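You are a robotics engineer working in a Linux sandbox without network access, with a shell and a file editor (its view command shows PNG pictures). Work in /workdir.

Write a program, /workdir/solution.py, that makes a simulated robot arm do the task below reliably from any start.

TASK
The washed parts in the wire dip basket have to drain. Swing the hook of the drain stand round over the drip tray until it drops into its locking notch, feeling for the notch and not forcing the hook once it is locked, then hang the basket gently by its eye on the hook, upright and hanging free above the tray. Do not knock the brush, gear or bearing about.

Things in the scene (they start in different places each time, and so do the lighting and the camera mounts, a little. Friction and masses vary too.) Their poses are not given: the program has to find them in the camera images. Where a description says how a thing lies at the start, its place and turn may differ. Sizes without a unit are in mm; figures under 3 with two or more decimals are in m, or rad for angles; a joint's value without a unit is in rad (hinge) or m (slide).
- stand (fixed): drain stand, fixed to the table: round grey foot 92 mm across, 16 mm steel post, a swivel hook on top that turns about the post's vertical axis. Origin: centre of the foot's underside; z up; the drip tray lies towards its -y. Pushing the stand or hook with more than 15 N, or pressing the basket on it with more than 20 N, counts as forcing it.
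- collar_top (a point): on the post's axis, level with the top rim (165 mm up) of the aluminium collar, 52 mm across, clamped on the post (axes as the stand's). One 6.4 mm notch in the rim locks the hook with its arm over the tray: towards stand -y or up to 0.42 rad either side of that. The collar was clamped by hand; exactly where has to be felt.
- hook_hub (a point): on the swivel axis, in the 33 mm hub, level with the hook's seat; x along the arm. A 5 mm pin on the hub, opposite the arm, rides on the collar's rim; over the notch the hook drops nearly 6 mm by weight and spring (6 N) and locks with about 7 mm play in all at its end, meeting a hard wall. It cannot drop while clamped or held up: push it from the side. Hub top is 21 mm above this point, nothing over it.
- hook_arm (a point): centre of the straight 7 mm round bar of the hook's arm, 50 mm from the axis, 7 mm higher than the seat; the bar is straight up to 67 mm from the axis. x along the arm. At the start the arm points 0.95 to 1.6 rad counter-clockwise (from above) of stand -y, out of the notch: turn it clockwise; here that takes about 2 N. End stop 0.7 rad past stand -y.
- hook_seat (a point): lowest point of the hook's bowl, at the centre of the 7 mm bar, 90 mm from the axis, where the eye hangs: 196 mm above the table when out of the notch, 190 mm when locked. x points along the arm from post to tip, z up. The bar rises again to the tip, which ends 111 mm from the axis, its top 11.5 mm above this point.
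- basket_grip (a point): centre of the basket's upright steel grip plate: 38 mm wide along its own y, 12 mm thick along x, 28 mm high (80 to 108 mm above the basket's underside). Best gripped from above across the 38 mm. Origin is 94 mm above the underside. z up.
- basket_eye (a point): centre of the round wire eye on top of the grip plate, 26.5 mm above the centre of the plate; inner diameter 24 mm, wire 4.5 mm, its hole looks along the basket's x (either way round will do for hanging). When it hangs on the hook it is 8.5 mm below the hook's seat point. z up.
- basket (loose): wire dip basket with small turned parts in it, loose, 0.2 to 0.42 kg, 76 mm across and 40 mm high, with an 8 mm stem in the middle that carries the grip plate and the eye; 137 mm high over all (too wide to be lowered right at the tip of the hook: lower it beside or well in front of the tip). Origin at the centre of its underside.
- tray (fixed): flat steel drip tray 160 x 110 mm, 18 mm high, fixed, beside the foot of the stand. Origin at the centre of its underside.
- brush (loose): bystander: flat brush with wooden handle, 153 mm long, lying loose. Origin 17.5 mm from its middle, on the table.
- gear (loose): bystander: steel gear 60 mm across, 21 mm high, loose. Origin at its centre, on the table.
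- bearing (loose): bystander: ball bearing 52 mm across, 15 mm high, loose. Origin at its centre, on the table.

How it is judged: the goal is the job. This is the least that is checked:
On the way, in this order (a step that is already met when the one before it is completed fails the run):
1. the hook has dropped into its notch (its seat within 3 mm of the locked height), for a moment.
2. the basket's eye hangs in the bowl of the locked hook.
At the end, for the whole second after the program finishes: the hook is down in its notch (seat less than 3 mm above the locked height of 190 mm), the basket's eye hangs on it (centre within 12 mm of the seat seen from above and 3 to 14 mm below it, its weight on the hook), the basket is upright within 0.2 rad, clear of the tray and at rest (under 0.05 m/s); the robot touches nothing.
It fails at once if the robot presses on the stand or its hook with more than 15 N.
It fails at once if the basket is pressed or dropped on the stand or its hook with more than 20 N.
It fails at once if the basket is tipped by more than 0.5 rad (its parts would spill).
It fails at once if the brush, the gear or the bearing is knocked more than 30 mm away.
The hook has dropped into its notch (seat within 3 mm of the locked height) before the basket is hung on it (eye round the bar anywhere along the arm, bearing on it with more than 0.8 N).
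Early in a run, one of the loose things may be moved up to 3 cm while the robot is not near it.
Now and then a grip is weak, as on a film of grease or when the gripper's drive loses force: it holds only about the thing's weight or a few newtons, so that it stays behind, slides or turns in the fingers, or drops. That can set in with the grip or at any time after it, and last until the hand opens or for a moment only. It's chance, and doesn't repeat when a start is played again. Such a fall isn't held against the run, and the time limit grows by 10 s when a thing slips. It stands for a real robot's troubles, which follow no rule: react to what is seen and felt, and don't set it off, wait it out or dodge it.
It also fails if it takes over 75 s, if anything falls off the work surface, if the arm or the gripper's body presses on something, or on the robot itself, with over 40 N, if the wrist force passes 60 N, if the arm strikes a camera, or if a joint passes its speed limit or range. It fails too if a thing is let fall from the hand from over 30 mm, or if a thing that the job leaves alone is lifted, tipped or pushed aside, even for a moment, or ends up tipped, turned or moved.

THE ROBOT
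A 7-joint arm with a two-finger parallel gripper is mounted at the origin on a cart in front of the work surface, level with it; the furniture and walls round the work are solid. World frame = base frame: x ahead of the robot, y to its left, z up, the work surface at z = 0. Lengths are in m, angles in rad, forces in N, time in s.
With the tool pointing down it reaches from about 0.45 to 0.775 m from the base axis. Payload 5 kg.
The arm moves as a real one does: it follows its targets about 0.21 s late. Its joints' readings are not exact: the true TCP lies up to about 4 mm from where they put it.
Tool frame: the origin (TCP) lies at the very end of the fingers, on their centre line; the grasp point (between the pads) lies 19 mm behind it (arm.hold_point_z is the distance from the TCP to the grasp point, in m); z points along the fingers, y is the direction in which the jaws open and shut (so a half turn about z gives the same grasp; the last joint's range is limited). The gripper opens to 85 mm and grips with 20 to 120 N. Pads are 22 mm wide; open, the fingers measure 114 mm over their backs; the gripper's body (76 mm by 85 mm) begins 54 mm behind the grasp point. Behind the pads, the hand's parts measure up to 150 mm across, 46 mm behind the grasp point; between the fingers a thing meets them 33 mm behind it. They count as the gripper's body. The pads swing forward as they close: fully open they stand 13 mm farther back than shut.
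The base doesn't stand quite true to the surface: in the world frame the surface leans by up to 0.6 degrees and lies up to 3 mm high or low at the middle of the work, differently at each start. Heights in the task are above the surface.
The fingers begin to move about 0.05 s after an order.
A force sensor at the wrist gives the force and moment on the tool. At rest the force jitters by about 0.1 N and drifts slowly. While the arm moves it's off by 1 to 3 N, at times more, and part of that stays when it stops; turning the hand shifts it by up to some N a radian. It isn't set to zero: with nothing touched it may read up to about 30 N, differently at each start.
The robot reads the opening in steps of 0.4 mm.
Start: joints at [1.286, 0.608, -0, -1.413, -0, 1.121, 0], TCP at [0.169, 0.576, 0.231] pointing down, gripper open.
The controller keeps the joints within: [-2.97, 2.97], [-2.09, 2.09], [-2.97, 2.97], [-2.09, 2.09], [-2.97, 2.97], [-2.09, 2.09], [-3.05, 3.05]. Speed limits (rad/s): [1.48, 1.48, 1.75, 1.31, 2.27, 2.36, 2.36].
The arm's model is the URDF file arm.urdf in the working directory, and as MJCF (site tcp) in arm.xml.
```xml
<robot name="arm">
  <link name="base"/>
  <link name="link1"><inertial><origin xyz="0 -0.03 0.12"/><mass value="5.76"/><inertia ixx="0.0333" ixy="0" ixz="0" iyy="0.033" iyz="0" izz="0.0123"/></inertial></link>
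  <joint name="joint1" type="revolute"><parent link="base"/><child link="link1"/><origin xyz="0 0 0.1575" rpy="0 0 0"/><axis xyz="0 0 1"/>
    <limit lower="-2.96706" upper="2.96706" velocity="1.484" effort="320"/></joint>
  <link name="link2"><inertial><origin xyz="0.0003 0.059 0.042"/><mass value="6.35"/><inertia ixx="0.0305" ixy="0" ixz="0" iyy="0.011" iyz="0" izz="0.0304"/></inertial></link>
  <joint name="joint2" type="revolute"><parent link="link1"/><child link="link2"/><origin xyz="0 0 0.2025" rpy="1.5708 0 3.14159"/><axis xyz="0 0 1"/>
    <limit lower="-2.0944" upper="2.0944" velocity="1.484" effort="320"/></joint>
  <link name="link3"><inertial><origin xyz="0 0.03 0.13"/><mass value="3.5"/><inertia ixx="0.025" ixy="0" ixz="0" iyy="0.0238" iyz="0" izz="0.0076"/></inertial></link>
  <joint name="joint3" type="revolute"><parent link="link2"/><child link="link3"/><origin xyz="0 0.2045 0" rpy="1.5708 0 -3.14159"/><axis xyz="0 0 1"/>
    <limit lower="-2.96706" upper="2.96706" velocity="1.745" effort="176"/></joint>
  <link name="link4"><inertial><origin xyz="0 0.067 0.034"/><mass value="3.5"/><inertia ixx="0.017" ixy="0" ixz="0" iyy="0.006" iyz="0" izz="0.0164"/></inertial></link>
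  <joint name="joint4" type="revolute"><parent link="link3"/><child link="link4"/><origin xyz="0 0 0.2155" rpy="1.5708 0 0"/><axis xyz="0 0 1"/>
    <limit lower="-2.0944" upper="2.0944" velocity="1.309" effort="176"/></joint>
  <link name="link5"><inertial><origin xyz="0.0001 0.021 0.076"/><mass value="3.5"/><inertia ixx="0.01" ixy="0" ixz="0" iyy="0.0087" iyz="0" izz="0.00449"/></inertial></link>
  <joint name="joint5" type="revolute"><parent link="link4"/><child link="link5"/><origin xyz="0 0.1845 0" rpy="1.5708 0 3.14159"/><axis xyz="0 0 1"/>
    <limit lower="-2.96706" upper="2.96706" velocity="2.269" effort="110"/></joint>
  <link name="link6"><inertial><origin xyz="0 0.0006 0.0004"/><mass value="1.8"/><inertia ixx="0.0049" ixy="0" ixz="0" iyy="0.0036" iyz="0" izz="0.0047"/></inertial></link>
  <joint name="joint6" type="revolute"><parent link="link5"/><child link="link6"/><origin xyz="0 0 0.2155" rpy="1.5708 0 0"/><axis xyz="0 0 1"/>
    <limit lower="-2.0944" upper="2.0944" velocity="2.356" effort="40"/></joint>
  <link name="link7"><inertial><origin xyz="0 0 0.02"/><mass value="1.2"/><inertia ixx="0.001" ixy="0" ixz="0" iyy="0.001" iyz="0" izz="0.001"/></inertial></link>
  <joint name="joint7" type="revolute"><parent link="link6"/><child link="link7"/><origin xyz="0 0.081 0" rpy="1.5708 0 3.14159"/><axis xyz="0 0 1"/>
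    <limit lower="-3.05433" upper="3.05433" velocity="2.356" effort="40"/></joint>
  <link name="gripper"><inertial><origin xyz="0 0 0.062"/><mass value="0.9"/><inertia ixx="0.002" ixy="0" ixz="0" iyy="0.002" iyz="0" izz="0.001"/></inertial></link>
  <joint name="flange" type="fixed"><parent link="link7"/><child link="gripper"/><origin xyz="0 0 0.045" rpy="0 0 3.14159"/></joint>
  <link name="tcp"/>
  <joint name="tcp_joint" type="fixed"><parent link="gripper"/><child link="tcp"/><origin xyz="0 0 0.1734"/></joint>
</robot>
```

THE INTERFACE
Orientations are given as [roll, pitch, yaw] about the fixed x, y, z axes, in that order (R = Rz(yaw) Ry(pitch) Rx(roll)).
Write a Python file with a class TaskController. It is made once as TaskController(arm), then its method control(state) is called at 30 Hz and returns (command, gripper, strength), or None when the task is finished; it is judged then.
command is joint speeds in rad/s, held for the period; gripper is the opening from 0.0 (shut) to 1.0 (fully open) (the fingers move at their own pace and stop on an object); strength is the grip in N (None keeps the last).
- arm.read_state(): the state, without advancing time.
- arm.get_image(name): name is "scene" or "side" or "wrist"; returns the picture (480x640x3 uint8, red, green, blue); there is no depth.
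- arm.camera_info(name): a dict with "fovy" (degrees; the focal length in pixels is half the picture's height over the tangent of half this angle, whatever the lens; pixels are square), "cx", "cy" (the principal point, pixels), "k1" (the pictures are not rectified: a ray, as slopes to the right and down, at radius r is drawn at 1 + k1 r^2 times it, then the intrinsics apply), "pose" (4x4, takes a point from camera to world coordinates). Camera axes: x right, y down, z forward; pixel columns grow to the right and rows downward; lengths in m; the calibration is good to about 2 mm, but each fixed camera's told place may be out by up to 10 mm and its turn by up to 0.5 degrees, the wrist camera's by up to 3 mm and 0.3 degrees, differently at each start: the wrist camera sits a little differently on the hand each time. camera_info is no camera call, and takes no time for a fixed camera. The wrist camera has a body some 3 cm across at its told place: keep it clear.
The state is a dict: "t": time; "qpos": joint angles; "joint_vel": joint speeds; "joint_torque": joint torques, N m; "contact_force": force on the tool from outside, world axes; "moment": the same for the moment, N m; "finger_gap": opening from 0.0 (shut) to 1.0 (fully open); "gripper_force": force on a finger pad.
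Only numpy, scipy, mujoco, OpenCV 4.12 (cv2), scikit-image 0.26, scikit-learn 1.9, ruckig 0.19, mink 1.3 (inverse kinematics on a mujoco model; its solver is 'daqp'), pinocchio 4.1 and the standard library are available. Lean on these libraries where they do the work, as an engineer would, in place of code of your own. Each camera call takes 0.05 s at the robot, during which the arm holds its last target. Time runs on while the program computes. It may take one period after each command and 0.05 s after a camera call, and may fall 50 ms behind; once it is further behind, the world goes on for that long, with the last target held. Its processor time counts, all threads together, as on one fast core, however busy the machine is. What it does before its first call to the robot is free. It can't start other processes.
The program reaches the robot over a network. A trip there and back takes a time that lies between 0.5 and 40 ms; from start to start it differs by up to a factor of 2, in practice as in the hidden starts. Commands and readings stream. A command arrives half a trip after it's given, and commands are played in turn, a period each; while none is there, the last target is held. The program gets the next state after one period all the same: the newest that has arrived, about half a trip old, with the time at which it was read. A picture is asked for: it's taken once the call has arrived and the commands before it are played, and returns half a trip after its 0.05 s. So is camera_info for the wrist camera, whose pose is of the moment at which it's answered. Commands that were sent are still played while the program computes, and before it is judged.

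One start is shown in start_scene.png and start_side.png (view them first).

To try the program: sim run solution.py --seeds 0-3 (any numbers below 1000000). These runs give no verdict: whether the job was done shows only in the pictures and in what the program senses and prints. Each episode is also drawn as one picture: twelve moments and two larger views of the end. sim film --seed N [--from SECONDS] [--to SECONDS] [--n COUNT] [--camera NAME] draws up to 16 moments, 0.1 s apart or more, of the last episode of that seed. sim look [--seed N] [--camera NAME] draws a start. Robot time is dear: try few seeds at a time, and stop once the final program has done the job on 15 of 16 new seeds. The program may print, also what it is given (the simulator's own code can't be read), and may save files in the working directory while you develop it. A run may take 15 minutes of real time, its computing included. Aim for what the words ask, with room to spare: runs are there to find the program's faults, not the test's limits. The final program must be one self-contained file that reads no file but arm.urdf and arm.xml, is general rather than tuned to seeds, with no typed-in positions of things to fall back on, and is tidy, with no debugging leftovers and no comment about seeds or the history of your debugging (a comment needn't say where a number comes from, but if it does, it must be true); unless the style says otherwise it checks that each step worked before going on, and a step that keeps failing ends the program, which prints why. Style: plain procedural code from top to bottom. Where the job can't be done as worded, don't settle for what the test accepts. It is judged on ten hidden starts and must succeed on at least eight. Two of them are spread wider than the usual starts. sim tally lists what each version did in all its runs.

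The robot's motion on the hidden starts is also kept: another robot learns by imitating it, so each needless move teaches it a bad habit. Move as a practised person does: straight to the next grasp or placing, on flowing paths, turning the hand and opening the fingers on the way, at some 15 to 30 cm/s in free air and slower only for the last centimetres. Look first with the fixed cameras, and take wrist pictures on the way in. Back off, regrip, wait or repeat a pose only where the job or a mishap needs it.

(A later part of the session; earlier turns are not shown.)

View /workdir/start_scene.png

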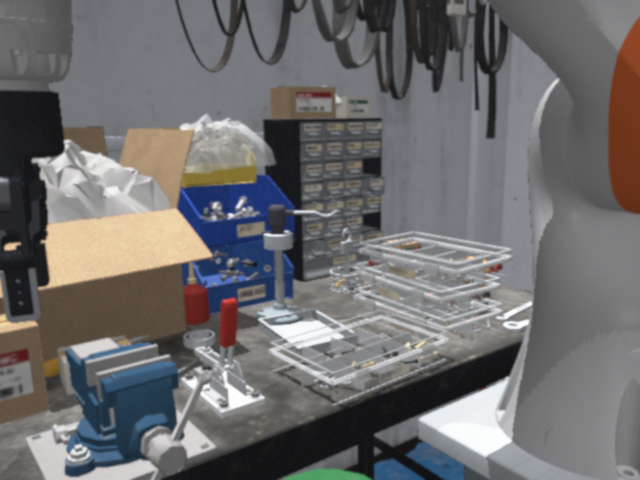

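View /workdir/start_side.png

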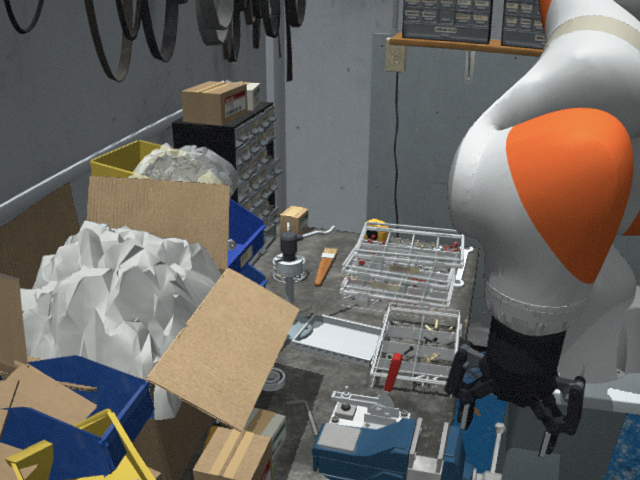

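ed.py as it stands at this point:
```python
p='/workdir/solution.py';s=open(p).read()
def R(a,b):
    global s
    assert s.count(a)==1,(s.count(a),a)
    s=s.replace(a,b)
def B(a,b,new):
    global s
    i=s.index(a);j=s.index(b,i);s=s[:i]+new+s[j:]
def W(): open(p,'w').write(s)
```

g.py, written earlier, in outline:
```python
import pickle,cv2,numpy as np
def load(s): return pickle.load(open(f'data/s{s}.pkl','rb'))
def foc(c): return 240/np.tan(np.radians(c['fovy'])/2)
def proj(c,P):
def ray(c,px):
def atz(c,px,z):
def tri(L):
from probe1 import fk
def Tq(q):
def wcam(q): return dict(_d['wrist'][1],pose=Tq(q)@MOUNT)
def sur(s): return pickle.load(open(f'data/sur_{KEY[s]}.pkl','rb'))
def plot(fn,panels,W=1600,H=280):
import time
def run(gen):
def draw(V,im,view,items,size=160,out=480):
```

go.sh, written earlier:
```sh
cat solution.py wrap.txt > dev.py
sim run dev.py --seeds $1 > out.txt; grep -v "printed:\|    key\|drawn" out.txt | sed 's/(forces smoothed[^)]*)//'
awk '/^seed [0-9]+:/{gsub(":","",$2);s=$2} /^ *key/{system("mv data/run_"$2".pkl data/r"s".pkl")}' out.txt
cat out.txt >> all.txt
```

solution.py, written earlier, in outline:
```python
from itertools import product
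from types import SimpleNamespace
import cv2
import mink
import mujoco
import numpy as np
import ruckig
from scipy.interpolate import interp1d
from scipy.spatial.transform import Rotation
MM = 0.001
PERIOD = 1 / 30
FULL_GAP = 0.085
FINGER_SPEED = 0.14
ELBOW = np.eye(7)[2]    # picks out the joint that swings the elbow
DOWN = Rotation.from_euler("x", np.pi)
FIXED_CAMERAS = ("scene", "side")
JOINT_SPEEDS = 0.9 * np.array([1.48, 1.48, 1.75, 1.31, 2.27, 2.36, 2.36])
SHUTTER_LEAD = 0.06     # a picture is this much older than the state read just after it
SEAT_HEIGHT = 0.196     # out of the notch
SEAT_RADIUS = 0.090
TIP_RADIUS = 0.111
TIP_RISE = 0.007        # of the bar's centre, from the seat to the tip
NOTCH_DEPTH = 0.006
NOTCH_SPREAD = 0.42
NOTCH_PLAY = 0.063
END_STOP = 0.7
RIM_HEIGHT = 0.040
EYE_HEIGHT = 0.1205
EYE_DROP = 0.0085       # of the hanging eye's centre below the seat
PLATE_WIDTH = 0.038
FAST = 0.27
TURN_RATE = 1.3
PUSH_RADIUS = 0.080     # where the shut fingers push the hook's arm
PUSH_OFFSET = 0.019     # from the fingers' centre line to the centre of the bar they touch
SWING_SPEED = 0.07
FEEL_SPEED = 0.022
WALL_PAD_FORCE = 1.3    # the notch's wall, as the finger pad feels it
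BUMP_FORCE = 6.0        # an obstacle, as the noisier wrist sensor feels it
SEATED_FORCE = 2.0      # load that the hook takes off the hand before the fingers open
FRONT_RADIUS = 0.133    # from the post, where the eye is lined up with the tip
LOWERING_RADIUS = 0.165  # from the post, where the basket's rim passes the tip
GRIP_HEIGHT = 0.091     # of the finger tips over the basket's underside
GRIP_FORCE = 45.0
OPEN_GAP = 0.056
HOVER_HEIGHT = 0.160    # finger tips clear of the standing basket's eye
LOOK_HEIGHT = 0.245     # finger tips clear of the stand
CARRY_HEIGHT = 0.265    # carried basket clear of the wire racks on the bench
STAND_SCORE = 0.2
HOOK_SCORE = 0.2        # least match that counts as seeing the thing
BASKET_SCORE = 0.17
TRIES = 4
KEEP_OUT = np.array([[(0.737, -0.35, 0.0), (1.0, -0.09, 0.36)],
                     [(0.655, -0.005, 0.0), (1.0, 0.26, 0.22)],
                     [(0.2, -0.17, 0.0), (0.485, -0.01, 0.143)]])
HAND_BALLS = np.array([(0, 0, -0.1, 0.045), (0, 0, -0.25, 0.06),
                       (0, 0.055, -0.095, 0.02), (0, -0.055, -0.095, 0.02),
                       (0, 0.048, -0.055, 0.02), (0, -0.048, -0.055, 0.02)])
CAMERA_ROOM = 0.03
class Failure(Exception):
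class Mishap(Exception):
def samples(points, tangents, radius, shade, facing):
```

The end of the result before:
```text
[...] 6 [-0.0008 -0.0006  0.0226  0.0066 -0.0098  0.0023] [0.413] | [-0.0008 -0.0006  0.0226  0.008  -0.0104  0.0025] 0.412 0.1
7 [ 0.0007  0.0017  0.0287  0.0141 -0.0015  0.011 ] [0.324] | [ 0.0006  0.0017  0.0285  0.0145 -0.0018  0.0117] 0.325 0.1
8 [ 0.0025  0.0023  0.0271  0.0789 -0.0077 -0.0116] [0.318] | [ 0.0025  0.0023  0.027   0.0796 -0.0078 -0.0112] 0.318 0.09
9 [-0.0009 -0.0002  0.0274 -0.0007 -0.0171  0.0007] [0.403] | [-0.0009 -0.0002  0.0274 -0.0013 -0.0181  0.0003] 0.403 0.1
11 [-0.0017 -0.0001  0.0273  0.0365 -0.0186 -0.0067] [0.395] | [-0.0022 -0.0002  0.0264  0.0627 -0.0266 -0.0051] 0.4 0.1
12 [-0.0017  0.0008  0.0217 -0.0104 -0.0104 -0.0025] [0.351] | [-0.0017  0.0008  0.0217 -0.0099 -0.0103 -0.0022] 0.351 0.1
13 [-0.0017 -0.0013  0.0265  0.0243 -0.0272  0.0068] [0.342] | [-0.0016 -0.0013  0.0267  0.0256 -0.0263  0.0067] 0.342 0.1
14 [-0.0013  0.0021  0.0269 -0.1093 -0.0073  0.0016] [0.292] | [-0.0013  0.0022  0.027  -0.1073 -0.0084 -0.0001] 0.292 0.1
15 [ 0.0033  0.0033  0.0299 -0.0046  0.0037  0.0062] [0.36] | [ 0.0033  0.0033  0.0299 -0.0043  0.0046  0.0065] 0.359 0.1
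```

```bash
cd /workdir; python3 - <<'E'
from ed import *
B("    poses = around(tips, 0.006","    eye = raised(basket, EYE_HEIGHT) - tips",'''    slid = np.arange(-0.024, 0.007, 0.002)
    poses = raised(around(tips, 0.006, 0.001, z=slid), -GRIP_HEIGHT)
    upright = yield from fit(view, RAISED_BASKET, poses, pose_of(7e-4, 7e-4, 0.001, 0.04, 0.002, 0.005))
    poses = raised(around(tips, 0.006, 0.002, z=slid, pitch=steps(0.36, 0.06)), -GRIP_HEIGHT)
    turned = yield from fit(view, RAISED_BASKET, poses, pose_of(0.001, 0.001, 0.001, 0.04, 0.02, 0.04))
    basket, score = turned if turned[1] > upright[1] + 0.04 else upright
''')
W()
E
cat > swing.py <<'E'
import sys
from g import *
import solution as V
from solution import *
P=[]
for s in sys.argv[1:]:
    L=pickle.load(open(f'data/r{s}.pkl','rb'));pics=L['pics'][-22:];X=[]
    for p in pics:
        h=cv2.cvtColor(p[0],cv2.COLOR_RGB2HSV);m=(h[...,0]>15)&(h[...,0]<30)&(h[...,1]>120);c=dict(p[1],pose=p[2]);u=proj(c,L['fits'][-1][2][:3]).astype(int);k=np.zeros(m.shape,np.uint8);cv2.circle(k,tuple(u.tolist()),50,1,-1)
        y,x=np.nonzero(m&(k>0));X.append(atz(c,(x.mean(),y.mean()),.07)[:2]*1e3)
    X=np.array(X);P.append([(np.array([p[4] for p in pics])-L['pics'][-25][4],X-X.mean(0))])
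plot('pics/b.png',P,1000,200)
E
for s in 10 14 16 17; do bash go.sh $s | grep -v "first\|1 run"; done; python3 swing.py 10 14 16 17
```

View /workdir/pics/b.png

```text
seed 10: stopped at 0.20 s: the program stopped with an error, or used up its computing time (0.2 s)
  peaks : {'wrist_N': 0.03, 'joint_speed': 0.0}
    Traceback (most recent call last):
      File "/workdir/dev.py", line 881, in control
        _L['log'].append((st,r.goal-way_left(r),r.gap,_tm.process_time()-t))
                                    ^^^^^^^^
    NameError: name 'way_left' is not defined
seed 14: stopped at 0.20 s: the program stopped with an error, or used up its computing time (0.2 s)
  peaks : {'wrist_N': 0.02, 'joint_speed': 0.0}
    Traceback (most recent call last):
      File "/workdir/dev.py", line 881, in control
        _L['log'].append((st,r.goal-way_left(r),r.gap,_tm.process_time()-t))
                                    ^^^^^^^^
    NameError: name 'way_left' is not defined
seed 16: stopped at 0.20 s: the program stopped with an error, or used up its computing time (0.2 s)
  peaks : {'wrist_N': 0.02, 'joint_speed': 0.0}
    Traceback (most recent call last):
      File "/workdir/dev.py", line 881, in control
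        _L['log'].append((st,r.goal-way_left(r),r.gap,_tm.process_time()-t))
                                    ^^^^^^^^
    NameError: name 'way_left' is not defined
seed 17: stopped at 0.18 s: the program stopped with an error, or used up its computing time (0.18 s)
  peaks : {'wrist_N': 0.02, 'joint_speed': 0.0}
    Traceback (most recent call last):
      File "/workdir/dev.py", line 881, in control
        _L['log'].append((st,r.goal-way_left(r),r.gap,_tm.process_time()-t))
                                    ^^^^^^^^
    NameError: name 'way_left' is not defined
/workdir/swing.py:10: RuntimeWarning: Mean of empty slice.
  y,x=np.nonzero(m&(k>0));X.append(atz(c,(x.mean(),y.mean()),.07)[:2]*1e3)
numpy/_core/_methods.py:144: RuntimeWarning: invalid value encountered in scalar divide
  ret = ret.dtype.type(ret / rcount)
Traceback (most recent call last):
  File "/workdir/swing.py", line 11, in <module>
    X=np.array(X);P.append([(np.array([p[4] for p in pics])-L['pics'][-25][4],X-X.mean(0))])
                                                            ~~~~~~~~~^^^^^
IndexError: list index out of range
```

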